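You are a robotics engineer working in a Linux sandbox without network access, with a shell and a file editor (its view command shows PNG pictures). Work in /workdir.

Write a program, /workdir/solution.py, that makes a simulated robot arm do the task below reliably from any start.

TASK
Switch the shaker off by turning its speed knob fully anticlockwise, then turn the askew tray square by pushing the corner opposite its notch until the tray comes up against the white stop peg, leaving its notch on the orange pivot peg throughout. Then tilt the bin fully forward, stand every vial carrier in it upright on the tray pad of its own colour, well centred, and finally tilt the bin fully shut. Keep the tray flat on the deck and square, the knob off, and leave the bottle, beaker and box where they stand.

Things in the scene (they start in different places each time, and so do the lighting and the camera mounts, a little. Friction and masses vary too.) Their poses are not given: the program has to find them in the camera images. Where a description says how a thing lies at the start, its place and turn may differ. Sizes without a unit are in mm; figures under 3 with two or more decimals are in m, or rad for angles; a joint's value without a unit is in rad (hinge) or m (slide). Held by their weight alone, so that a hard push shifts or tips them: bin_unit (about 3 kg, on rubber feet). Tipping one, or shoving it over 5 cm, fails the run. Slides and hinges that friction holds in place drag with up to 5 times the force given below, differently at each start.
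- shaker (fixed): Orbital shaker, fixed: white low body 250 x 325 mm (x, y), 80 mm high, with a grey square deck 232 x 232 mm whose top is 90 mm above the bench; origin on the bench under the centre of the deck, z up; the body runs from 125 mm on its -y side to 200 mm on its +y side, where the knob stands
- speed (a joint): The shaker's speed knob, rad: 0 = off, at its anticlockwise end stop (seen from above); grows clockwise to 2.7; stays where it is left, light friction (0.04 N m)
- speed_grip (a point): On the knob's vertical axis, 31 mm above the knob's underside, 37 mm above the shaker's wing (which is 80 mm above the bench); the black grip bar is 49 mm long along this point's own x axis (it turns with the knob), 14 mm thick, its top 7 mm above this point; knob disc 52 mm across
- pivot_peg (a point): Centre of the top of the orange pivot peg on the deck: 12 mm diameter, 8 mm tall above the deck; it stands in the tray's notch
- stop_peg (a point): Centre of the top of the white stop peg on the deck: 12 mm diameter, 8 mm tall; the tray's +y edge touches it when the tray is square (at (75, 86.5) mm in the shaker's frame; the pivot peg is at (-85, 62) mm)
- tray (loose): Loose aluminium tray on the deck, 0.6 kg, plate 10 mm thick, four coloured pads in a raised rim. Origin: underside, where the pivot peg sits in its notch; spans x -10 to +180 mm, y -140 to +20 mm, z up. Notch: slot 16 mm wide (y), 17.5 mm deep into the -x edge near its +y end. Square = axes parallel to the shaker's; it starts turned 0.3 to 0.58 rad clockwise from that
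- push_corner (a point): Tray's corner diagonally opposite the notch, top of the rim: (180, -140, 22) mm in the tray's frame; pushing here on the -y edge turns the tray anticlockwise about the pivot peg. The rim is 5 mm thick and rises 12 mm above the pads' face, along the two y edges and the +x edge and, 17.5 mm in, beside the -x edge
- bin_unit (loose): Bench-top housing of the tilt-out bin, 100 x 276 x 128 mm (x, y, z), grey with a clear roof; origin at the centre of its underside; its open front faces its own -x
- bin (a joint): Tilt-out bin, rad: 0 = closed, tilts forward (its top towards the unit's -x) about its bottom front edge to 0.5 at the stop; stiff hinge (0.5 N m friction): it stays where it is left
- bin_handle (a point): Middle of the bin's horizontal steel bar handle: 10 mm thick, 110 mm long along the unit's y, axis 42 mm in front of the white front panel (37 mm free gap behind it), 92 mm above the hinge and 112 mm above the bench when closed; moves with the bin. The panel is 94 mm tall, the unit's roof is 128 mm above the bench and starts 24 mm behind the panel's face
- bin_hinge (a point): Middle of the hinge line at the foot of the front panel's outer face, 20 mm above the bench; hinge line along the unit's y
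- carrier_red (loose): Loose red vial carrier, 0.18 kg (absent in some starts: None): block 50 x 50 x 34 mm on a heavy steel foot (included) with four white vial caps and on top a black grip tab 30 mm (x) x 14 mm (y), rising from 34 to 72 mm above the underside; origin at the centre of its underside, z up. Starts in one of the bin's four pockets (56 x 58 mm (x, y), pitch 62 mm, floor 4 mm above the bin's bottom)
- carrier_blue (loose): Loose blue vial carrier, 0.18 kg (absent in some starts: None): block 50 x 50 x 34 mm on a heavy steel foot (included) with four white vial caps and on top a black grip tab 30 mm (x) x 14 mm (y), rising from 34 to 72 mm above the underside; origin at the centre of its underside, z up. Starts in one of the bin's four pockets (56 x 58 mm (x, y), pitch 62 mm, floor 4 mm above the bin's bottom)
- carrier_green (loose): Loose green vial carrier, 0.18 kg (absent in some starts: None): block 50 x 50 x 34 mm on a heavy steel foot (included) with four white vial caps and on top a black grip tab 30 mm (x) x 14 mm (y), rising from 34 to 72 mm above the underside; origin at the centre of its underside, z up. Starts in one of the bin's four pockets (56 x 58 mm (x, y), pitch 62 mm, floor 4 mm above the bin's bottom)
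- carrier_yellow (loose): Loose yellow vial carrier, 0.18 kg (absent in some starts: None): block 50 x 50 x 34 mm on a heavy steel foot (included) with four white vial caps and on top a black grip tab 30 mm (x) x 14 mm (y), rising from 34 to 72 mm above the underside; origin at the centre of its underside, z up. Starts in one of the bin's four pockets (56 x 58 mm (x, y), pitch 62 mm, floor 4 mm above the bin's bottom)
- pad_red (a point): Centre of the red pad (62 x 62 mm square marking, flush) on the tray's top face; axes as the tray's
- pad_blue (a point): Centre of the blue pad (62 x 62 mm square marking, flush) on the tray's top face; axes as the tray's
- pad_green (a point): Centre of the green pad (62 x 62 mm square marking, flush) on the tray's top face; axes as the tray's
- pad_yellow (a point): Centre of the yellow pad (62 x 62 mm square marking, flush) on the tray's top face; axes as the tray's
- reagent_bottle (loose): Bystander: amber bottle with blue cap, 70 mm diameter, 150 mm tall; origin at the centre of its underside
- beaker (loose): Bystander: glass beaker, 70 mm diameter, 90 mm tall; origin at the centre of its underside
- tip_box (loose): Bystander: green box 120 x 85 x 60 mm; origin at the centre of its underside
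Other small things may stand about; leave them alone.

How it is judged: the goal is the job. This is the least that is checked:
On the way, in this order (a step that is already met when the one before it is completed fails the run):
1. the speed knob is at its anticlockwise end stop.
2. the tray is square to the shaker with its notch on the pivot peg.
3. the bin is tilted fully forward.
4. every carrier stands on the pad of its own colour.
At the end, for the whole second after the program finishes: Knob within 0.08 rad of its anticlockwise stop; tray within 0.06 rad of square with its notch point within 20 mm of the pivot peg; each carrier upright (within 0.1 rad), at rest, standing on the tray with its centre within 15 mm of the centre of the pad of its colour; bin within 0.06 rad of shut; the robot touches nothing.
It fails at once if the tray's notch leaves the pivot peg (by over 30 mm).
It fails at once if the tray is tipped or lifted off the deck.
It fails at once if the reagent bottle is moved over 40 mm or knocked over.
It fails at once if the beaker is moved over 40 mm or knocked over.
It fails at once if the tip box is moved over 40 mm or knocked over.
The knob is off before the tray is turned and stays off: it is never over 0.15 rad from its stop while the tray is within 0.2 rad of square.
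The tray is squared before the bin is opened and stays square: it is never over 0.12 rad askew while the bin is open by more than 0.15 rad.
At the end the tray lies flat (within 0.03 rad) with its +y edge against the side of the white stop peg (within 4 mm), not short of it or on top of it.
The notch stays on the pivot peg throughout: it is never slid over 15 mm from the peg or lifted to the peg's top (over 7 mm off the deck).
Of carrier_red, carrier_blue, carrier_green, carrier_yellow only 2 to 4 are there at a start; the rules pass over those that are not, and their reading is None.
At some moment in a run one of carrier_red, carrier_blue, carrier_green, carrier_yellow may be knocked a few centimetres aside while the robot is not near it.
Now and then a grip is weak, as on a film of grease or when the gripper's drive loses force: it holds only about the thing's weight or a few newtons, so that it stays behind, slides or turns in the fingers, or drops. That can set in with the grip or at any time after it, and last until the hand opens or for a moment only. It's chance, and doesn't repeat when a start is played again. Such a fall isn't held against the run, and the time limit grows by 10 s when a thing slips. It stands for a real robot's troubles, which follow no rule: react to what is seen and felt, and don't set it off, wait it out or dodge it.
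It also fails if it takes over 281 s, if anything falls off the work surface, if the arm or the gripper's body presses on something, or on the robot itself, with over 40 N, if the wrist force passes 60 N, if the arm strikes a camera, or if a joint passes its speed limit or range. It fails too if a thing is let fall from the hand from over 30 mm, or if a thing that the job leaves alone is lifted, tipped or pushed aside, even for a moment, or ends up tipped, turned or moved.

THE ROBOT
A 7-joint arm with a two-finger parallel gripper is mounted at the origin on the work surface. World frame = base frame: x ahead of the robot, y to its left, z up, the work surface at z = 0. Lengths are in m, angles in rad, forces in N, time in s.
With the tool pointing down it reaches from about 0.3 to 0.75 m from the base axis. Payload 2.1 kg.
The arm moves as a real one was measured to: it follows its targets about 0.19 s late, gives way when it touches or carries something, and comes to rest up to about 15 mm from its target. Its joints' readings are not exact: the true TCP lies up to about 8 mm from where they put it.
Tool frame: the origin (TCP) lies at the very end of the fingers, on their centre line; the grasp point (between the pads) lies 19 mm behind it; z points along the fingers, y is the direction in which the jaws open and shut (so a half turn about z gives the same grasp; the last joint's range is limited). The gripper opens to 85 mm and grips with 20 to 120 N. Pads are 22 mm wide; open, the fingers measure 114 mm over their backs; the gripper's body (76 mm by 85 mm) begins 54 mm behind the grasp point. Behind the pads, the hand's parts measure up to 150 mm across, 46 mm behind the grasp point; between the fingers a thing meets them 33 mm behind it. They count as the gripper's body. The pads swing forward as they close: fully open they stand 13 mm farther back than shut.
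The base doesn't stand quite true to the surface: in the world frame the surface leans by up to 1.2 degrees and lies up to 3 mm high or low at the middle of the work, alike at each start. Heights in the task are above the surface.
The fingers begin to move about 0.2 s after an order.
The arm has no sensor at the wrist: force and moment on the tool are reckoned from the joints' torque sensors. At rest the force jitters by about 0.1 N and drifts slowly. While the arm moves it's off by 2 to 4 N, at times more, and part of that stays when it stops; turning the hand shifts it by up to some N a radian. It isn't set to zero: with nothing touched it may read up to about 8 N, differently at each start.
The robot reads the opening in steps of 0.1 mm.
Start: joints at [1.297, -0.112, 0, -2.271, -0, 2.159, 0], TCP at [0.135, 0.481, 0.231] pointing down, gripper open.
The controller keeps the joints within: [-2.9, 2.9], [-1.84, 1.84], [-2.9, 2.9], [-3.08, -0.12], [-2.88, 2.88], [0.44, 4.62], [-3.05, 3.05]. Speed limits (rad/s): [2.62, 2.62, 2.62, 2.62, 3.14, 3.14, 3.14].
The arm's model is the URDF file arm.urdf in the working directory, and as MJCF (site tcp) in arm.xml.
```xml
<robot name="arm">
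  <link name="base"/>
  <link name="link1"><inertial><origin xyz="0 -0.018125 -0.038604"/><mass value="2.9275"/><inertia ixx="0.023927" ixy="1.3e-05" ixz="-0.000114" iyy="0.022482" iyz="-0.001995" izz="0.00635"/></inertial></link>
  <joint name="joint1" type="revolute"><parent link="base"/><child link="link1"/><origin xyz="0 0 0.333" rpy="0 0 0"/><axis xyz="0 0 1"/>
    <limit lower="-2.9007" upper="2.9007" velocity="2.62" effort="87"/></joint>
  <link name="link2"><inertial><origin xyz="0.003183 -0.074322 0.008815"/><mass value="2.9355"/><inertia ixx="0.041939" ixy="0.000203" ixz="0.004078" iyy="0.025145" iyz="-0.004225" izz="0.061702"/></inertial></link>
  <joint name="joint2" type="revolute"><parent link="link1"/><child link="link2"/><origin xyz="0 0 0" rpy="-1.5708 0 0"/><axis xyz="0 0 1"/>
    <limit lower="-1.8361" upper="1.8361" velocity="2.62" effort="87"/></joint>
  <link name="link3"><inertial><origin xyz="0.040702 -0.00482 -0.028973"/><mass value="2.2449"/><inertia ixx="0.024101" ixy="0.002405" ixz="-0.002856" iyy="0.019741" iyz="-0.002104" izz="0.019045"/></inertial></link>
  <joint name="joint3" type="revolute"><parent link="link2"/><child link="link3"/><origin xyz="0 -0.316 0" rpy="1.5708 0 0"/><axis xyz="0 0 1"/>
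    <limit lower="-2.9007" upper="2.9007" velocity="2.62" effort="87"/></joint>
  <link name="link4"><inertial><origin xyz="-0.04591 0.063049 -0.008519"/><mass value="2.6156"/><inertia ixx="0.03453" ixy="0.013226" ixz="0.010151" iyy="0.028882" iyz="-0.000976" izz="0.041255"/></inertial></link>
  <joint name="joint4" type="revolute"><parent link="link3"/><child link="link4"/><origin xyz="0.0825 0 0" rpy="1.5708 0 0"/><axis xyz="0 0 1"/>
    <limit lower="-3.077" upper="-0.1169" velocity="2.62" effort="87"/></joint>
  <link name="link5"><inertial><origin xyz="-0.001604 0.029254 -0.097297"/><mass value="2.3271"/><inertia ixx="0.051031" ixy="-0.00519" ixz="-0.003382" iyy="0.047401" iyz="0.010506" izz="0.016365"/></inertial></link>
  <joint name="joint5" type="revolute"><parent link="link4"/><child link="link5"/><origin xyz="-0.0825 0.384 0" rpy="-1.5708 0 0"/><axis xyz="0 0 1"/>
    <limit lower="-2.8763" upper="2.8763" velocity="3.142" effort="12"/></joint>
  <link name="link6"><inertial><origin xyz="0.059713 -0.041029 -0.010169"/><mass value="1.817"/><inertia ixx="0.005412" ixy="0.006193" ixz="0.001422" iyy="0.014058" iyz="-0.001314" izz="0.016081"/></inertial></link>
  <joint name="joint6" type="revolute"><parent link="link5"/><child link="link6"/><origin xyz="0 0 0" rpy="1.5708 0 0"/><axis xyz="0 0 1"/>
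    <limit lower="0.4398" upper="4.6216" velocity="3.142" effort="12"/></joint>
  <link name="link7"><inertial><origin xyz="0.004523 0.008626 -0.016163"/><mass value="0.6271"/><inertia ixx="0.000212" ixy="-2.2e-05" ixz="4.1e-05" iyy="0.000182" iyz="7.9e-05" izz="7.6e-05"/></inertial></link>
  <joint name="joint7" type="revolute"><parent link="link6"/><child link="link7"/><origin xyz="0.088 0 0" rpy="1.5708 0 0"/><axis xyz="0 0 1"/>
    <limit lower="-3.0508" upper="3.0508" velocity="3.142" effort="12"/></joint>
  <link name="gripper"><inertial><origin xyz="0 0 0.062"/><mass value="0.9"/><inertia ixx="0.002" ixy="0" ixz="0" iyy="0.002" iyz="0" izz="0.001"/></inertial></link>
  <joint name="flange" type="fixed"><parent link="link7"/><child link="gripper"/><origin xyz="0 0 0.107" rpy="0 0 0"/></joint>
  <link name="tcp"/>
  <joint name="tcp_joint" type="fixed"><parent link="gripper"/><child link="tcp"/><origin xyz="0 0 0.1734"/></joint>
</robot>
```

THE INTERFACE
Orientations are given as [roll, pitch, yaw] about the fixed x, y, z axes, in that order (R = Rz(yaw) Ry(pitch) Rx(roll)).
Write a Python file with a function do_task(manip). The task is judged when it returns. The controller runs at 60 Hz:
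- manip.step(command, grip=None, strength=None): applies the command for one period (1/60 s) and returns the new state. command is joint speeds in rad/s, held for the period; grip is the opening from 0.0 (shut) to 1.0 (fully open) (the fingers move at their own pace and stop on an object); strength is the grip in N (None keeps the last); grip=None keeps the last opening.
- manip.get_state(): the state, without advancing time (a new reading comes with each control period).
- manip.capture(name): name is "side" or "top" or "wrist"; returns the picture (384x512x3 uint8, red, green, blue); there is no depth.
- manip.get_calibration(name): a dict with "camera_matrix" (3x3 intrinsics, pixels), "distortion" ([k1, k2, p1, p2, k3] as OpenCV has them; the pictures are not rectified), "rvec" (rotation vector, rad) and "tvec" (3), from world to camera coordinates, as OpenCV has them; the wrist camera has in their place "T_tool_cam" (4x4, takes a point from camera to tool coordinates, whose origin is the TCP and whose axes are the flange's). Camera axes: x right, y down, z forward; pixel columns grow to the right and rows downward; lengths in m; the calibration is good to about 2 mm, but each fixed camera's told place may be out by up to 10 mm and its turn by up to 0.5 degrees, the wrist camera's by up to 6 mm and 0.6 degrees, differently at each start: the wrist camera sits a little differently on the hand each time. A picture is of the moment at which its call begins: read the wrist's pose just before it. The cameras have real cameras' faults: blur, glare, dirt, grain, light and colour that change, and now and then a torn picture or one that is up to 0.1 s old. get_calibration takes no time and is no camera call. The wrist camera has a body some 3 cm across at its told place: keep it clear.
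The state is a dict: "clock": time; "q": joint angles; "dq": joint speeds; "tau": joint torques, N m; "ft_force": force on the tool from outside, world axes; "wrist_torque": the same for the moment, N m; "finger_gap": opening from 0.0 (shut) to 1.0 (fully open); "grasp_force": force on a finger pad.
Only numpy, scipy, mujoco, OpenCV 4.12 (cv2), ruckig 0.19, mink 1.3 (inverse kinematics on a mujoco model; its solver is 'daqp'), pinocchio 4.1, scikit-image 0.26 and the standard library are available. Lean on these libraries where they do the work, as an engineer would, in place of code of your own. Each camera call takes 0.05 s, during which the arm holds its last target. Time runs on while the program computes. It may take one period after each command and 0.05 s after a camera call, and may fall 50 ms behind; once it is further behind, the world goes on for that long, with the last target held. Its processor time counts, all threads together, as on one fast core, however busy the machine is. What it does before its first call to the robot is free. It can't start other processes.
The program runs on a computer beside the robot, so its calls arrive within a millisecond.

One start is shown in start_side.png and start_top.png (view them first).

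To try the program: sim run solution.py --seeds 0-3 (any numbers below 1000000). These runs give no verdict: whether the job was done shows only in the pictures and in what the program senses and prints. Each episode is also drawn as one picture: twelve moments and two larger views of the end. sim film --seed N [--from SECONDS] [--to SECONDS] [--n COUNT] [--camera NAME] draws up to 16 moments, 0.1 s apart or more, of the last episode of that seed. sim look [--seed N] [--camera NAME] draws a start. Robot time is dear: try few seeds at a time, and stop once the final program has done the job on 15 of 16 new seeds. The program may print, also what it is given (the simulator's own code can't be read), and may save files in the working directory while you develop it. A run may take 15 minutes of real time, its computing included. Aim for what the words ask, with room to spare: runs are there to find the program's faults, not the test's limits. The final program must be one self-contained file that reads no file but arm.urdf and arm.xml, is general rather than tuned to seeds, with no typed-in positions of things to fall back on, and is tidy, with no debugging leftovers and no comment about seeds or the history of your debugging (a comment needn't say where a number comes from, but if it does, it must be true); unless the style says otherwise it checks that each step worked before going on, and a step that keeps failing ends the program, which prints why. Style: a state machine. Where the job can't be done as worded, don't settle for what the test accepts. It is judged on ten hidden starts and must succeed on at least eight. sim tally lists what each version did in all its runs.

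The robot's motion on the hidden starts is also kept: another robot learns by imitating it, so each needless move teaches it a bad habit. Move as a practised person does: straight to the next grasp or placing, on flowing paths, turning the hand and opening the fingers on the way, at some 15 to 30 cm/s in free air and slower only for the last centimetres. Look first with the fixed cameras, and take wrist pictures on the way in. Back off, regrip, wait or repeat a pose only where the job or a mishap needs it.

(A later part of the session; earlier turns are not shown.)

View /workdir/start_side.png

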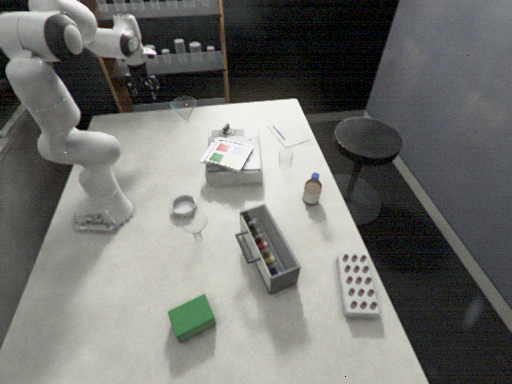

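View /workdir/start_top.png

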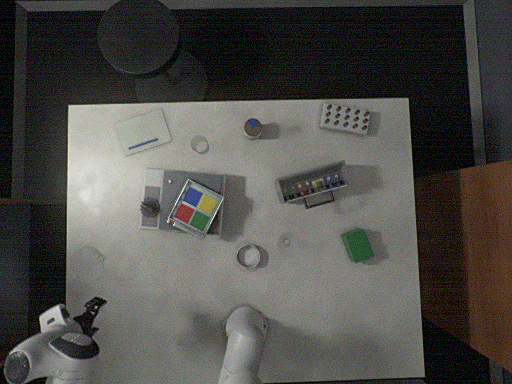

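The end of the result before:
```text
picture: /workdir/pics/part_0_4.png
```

```bash
cd /workdir; cat > dev/kin.py <<'E'
from show import *
B=[(.515,-.232,.17),(.583,-.126,-.34),(.576,-.147,.23),(.543,-.334,-.14),(.542,-.212,-.59),(.496,-.165,-.17),(.622,-.19,-.54),(.512,-.311,-.05),(.465,-.189,-.09),(.614,-.252,-.64),(.478,-.36,-.53),(.618,-.136,.36),(.528,-.273,.01),(.46,-.14,.3),(.46,-.14,-.7),(.46,-.33,.0),(.63,-.33,.0)]
m=mujoco.MjModel.from_xml_path('arm.xml')
def test(b,tilt,htilt,cost):
    c=mink.Configuration(m); c.update(np.array([.3,.2,0,-2.2,0,2.4,0])); r=mink.FrameTask('tcp','site',1,1); p=mink.PostureTask(m,cost); p.set_target(np.zeros(7))
    h=frame((b[0],b[1],.02),b[2]); H=lambda a:h@frame(pitch=-a)@HANDLE@frame(pitch=a-htilt*a/.5)@at(z=-15,yaw=np.pi/2)
    W=[frame((.6,.1,.19),1.57),H(0)@at(z=100),H(0),H(.5),H(.5)@at(z=70)]
    rel=frame(pitch=.5-tilt); tr=frame((.5,.2,.24))@rel
    for k in (0,3):
        g=tilted(h,.5)@POCKETS[k]@at(z=48); W+=[g@at(z=110)@rel,g@rel,g@at(z=110)@rel,tr]
    W+=[H(.5)@at(z=100),H(.5)]
    P=[to_pose(w,.6) for w in W]; Q=[];E=0;V=0
    for i,(a,e) in enumerate(zip([P[0]]+P,P)):
        d=e-a; n=int(max(np.linalg.norm(d[:3]),.15*abs(d[3]),.25*np.linalg.norm(d[4:]),.05)/.28*30)+1
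        for s in np.arange(1,n+1)/n:
            r.set_target(mink.SE3.from_matrix(to_hand(a+s*d)@FLIP)); q=c.q
            for _ in range(3): c.integrate_inplace(mink.solve_ik(c,[r,p],DT,'daqp',1e-5),DT)
            if i: Q.append(c.q); V=max(V,abs(c.q-q)[:6].max()*30); E=max(E,np.linalg.norm(r.compute_error(c)[:3]))
    Q=np.array(Q); return V,E*1e3,abs(Q[:,2]).max(),abs(Q[:,4]).max(),Q[:,5].max(),Q[:,3].min()
np.set_printoptions(precision=1)
for tilt,ht in ((.5,.5),(.3,.3),(.25,.2),(.2,.1)):
  for cost in ([0,0,.01,0,.01,0,0],[0,0,.005,0,.01,0,0]):
    R=np.array([test(b,tilt,ht,cost) for b in B]); print(tilt,ht,cost,'\n V',R[:,0],'\n max',R.max(0),R[:,5].min())
E
time python dev/kin.py
```

```text
0.5 0.5 [0, 0, 0.01, 0, 0.01, 0, 0] 
 V [47.3 24.2 39.7 26.  15.3 42.1 26.8 59.8 34.6 18.5 42.7 38.7 51.5 15.6 26.2 60.2  5. ] 
 max [ 60.2 367.    2.2   1.8   3.5  -2.5] -3.077
0.5 0.5 [0, 0, 0.005, 0, 0.01, 0, 0] 
 V [29.8 36.9 31.2 30.5 37.2 87.5  5.9 29.4 13.6  5.6 34.9 33.3 29.7 12.9  9.4 28.8  9.9] 
 max [87.5 60.8  2.6  1.5  3.5 -2.5] -3.077
0.3 0.3 [0, 0, 0.01, 0, 0.01, 0, 0] 
 V [3.7 2.1 2.9 2.3 2.9 6.5 2.  2.7 7.1 2.  2.1 2.2 2.9 4.8 6.4 3.5 1.9] 
 max [ 7.1  1.2  0.4  0.8  3.1 -2.3] -2.9432911608635988
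0.3 0.3 [0, 0, 0.005, 0, 0.01, 0, 0] 
 V [13.4  2.9  8.7  3.1  6.1 12.4  2.   7.7 12.   2.   2.6  3.4  8.8  8.9  9.6 11.1  2. ] 
 max [13.4  1.7  2.1  0.7  3.1 -2.3] -2.9461871620445517
0.25 0.2 [0, 0, 0.01, 0, 0.01, 0, 0] 
 V [2.6 2.2 2.  2.  2.1 2.2 2.1 1.9 3.2 2.1 2.2 1.8 2.  3.8 3.6 2.5 2.1] 
 max [ 3.8  0.3  0.2  0.5  3.  -2.2] -2.8776359836853187
0.25 0.2 [0, 0, 0.005, 0, 0.01, 0, 0] 
 V [3.9 2.2 3.3 2.2 2.2 2.2 2.2 3.2 3.  2.2 2.2 2.7 3.3 3.5 4.5 4.  2.1] 
 max [ 4.5  0.4  0.5  0.4  3.  -2.2] -2.8788153193119435
0.2 0.1 [0, 0, 0.01, 0, 0.01, 0, 0] 
 V [1.2 1.4 1.2 1.3 1.4 1.4 1.4 1.2 1.3 1.4 1.4 1.2 1.2 1.4 1.3 1.1 1.4] 
 max [ 1.4  0.1  0.1  0.3  2.9 -2.1] -2.838997958169817
0.2 0.1 [0, 0, 0.005, 0, 0.01, 0, 0] 
 V [1.8 1.4 1.2 1.3 1.4 1.4 1.4 1.2 1.5 1.4 1.4 1.2 1.2 1.6 1.9 1.9 1.4] 
 max [ 1.9  0.1  0.3  0.3  2.9 -2.1] -2.8397471409692145

real	0m30.238s
user	0m30.663s
sys	0m0.046s
```

```bash
cd /workdir; cat > dev/m3.py <<'E'
from show import *
def plan(pic,T,x0,x1,y0,y1,k=4):
    X,Y=np.meshgrid(np.arange(x0,x1,1/k),np.arange(y1,y0,-1/k))
    c=(np.clip(pic.sample(pic.project(apply(T,np.stack([X,Y,0*X],-1)/1000)))/1.25,0,1)**.7*255).astype(np.uint8)[...,::-1].copy()
    for x in range(-(-x0//10)*10,x1,10):
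        for y in range(-(-y0//10)*10,y1,10): cv2.circle(c,(int((x-x0)*k),int((y1-y)*k)),2 if x%50==0 and y%50==0 else 1,(0,0,255) if x%50==0 or y%50==0 else (255,255,0),-1)
    return c
if __name__=='__main__':
  d=load(4); P=d['pics']; j=d['job']; o=[]
  for i in (21,22,23,24):
    p,q=fit(P[i],lambda p:moved(nudged(j['tray'],p),PADS),[.01,.01,.01,.02,.01,.01],search=15); T=nudged(j['tray'],p); print(p*1e3,q)
    if i>21: o+=[plan(P[i],T@at(54,-27,10+z),-45,45,-45,45,5) for z in (0,34,40,72)]
  h=tilted(j['hinge'],.5); p,q=fit(P[15],lambda p:moved(nudged(h,p),BIN),[.01,.01,.01,.02,.01,.01],search=25); print(p*1e3,q)
  o+=[plan(P[15],nudged(h,p)@POCKETS[3]@at(z=z),-45,45,-45,45,5) for z in (0,34,40,72)]
  grid(o,4)
  grid([show(P[19],None,(210,140,400,300),4,mask=False),show(P[4],None,(210,120,400,280),4,mask=False),show(P[26],None,(120,160,215,240),8,mask=False),show(P[26],None,(210,150,305,230),8,mask=False)],2,'/tmp/b.png')
E
python dev/m3.py
```

View /tmp/a.png

View /tmp/b.png

```text
[-3.005 -7.26  -2.996  0.545 -2.111  0.079] 0.8301229434253093
[-3.85  -6.453 -2.409  3.853 -2.798  0.076] 0.8807534986148405
[-3.069 -7.323 -2.359 -1.211 -2.809 -0.444] 0.8285714285714286
[-2.463 -7.261 -2.202 -0.447 -2.454 -0.483] 0.7868852459016393
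[-1.79  -3.18  -0.969  9.002  2.322 -4.169] 0.9074074074074074
```

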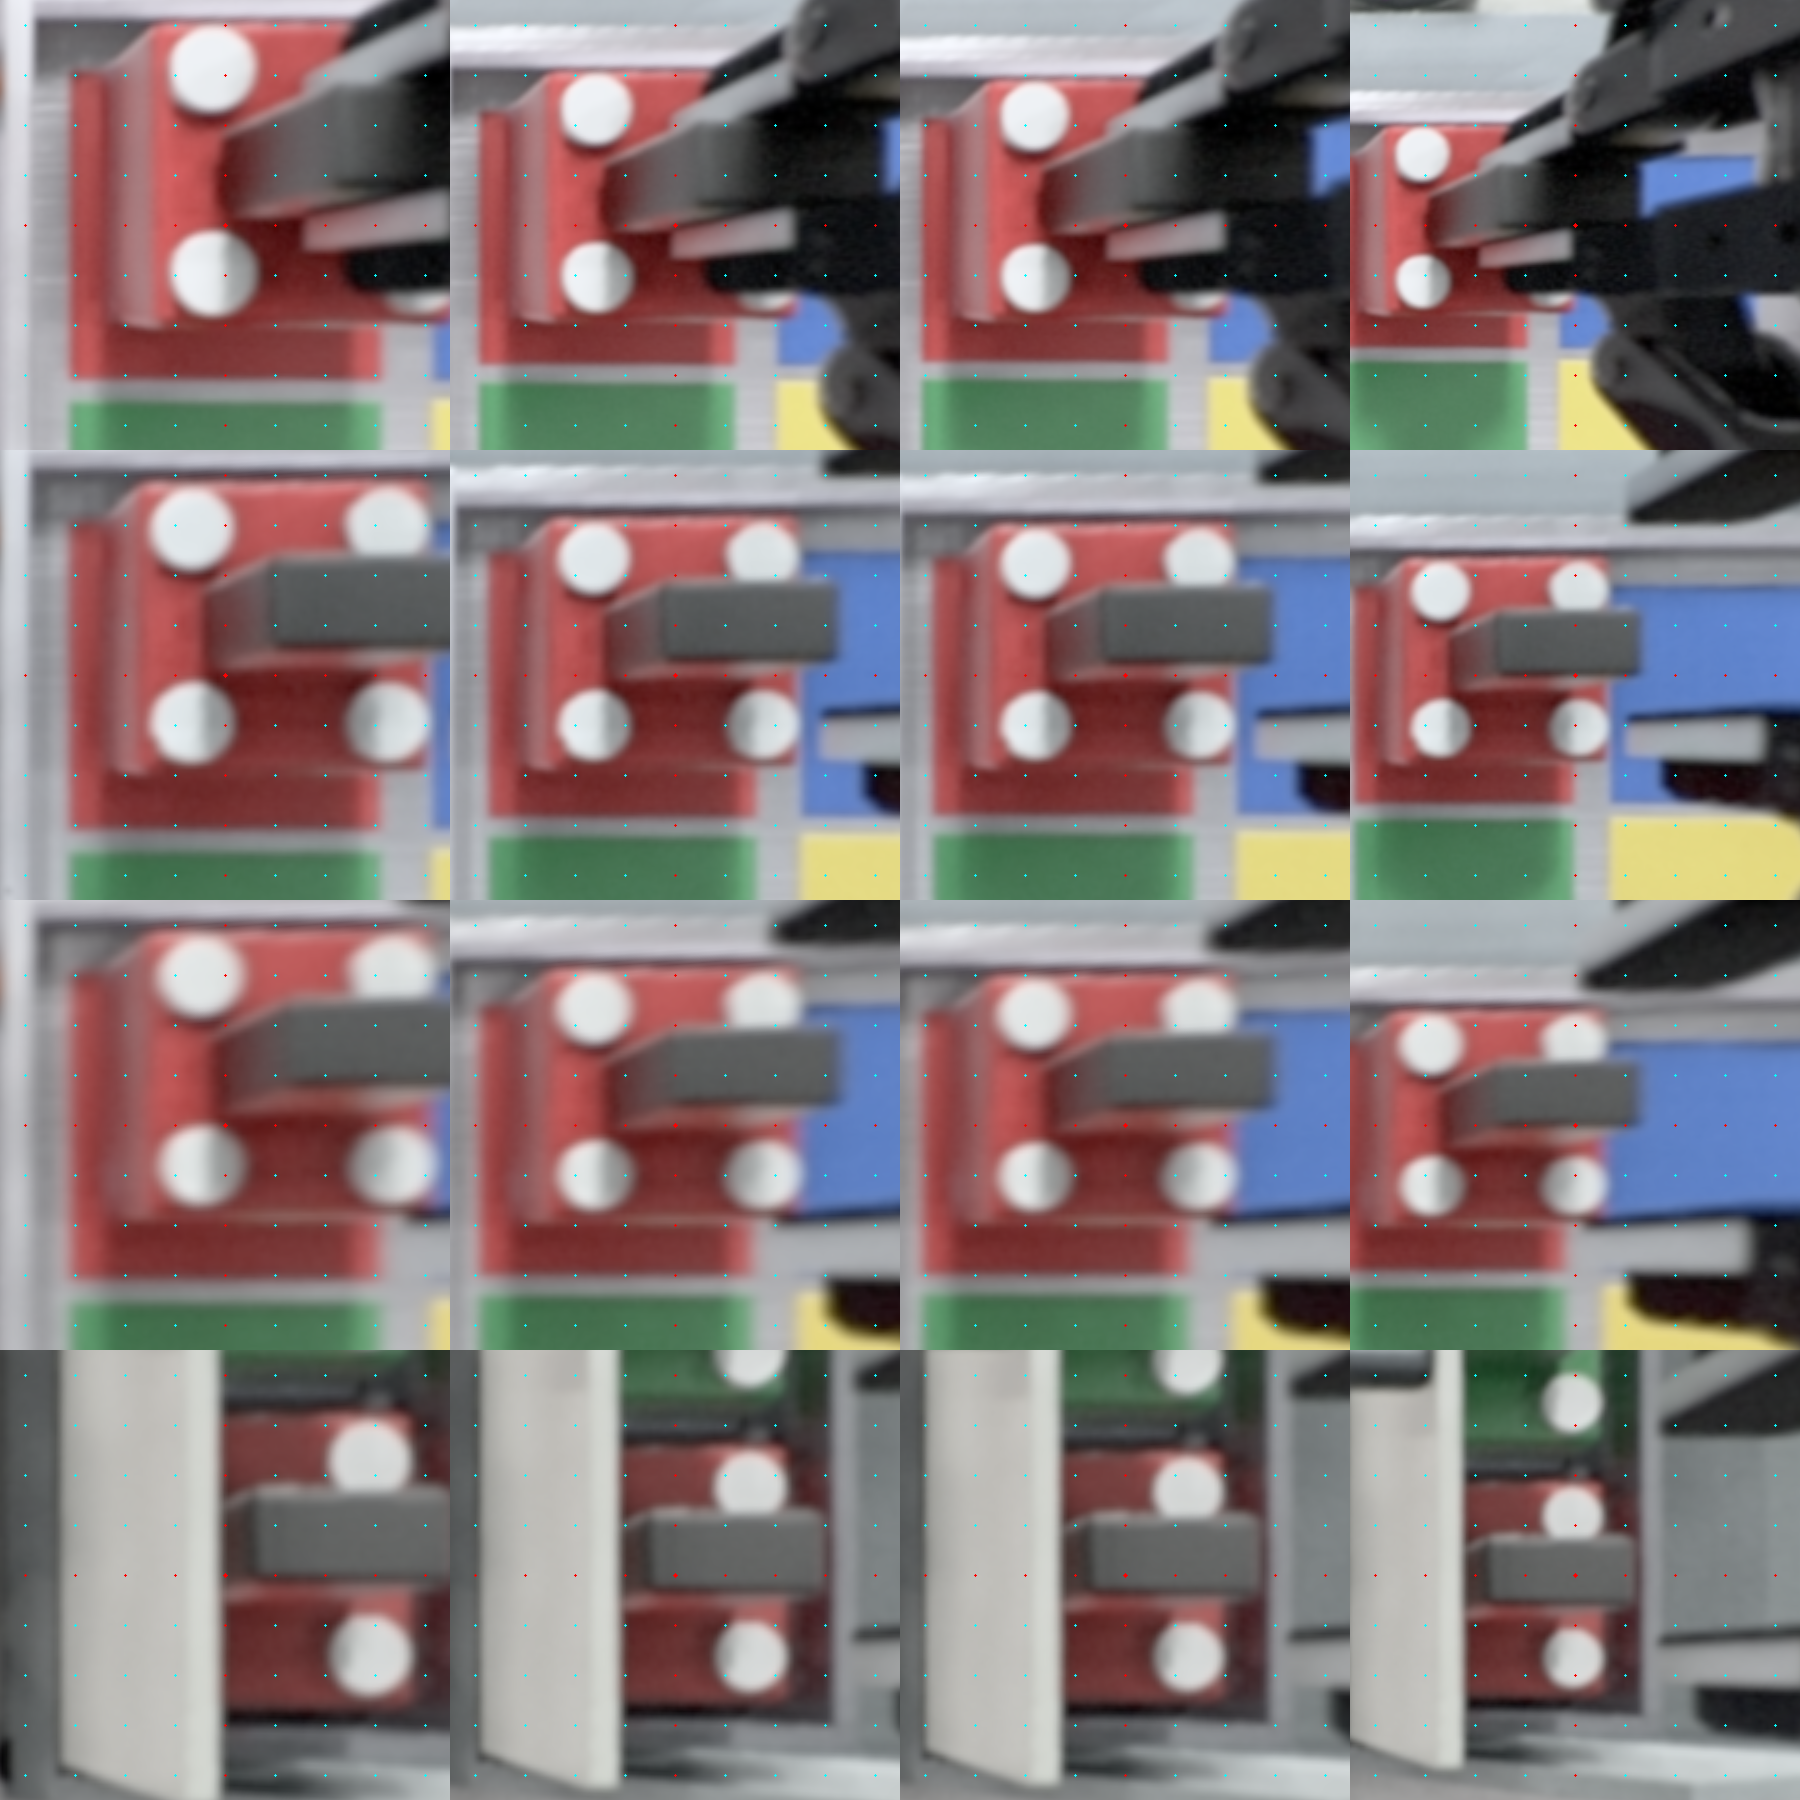

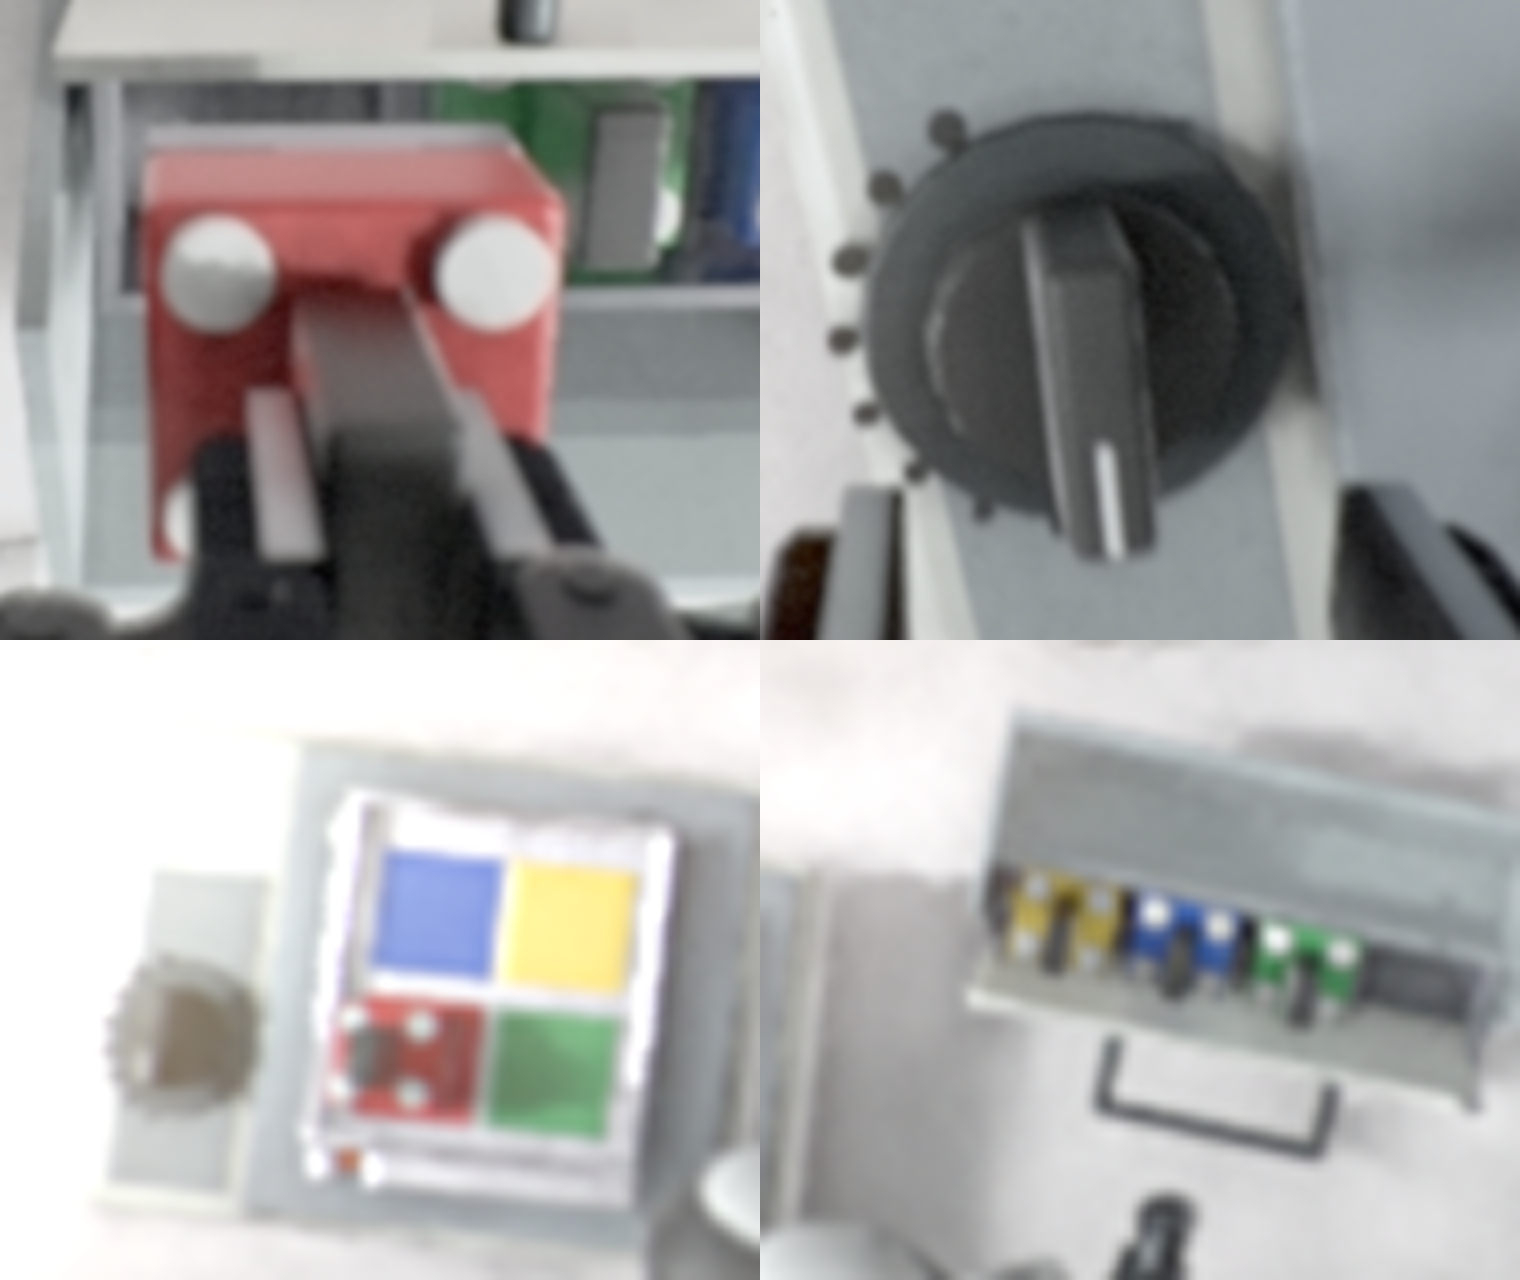

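```bash
cd /workdir; cat > /tmp/t.py <<'E'
import sys; sys.path.insert(0,'dev')
from m3 import *
d=load(4); P=d['pics']; j=d['job']; o=[]
for i in (2,3,4,21,23,24):
    tr=PIVOT@frame(yaw=-.53 if i<5 else 0)
    def model(p):
        s=nudged(j['shaker']@KNOB,p)@np.linalg.inv(KNOB); return np.vstack([moved(s,SHAKER),moved(s@tr@frame((p[6],p[7],0),p[8]),PADS)])
    p,q=fit(P[i],model,[.015,.015,.008,.03,.01,.01,.002,.002,.03],search=20); print(i,p*1e3,round(q,2),'yaw',yaw_of(P[i].pose))
    s=nudged(j['shaker']@KNOB,p)@np.linalg.inv(KNOB)
    if i in (2,23): o+=[show(P[i],model(p),k=1.8),cv2.resize(plan(P[i],s@at(z=80),-130,130,15,210,3.5),(922,691))]
grid(o,2); print(j['shaker'],d['mount'])
E
python /tmp/t.py
```

View /tmp/a.png

```text
2 [ 0.277 -0.266  0.417  2.683  4.071  2.922 -0.535 -0.701 -4.412] 0.7 yaw 3.0053095730729504
3 [ 0.204 -0.363  0.198  2.463  4.583  3.268 -0.663 -0.729 -4.802] 0.71 yaw 3.0046464667066255
4 [-1.493 -0.157 -1.31  -5.644  2.005 -1.999 -0.027 -0.972 -4.463] 0.63 yaw -1.8862076426404473
21 [-0.903 -6.488 -1.626 -7.777 -0.882  3.835 -1.471 -1.083  6.905] 0.78 yaw 1.4607824350008427
23 [-1.126 -6.693 -1.179 -5.923 -2.113  3.212 -1.493 -0.85   3.49 ] 0.8 yaw 1.457057527099721
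24 [-0.808 -6.935 -0.726 -7.505 -2.401  3.289 -1.045 -0.553  4.648] 0.78 yaw 1.470859771330848
[[ 0.994  0.111  0.004  0.547]
 [-0.111  0.994 -0.003  0.231]
 [-0.005  0.003  1.     0.005]
 [ 0.     0.     0.     1.   ]] [[-0.     0.948  0.319 -0.081]
 [ 1.     0.    -0.    -0.021]
 [-0.     0.319 -0.948  0.145]
 [ 0.     0.     0.     1.   ]]
```

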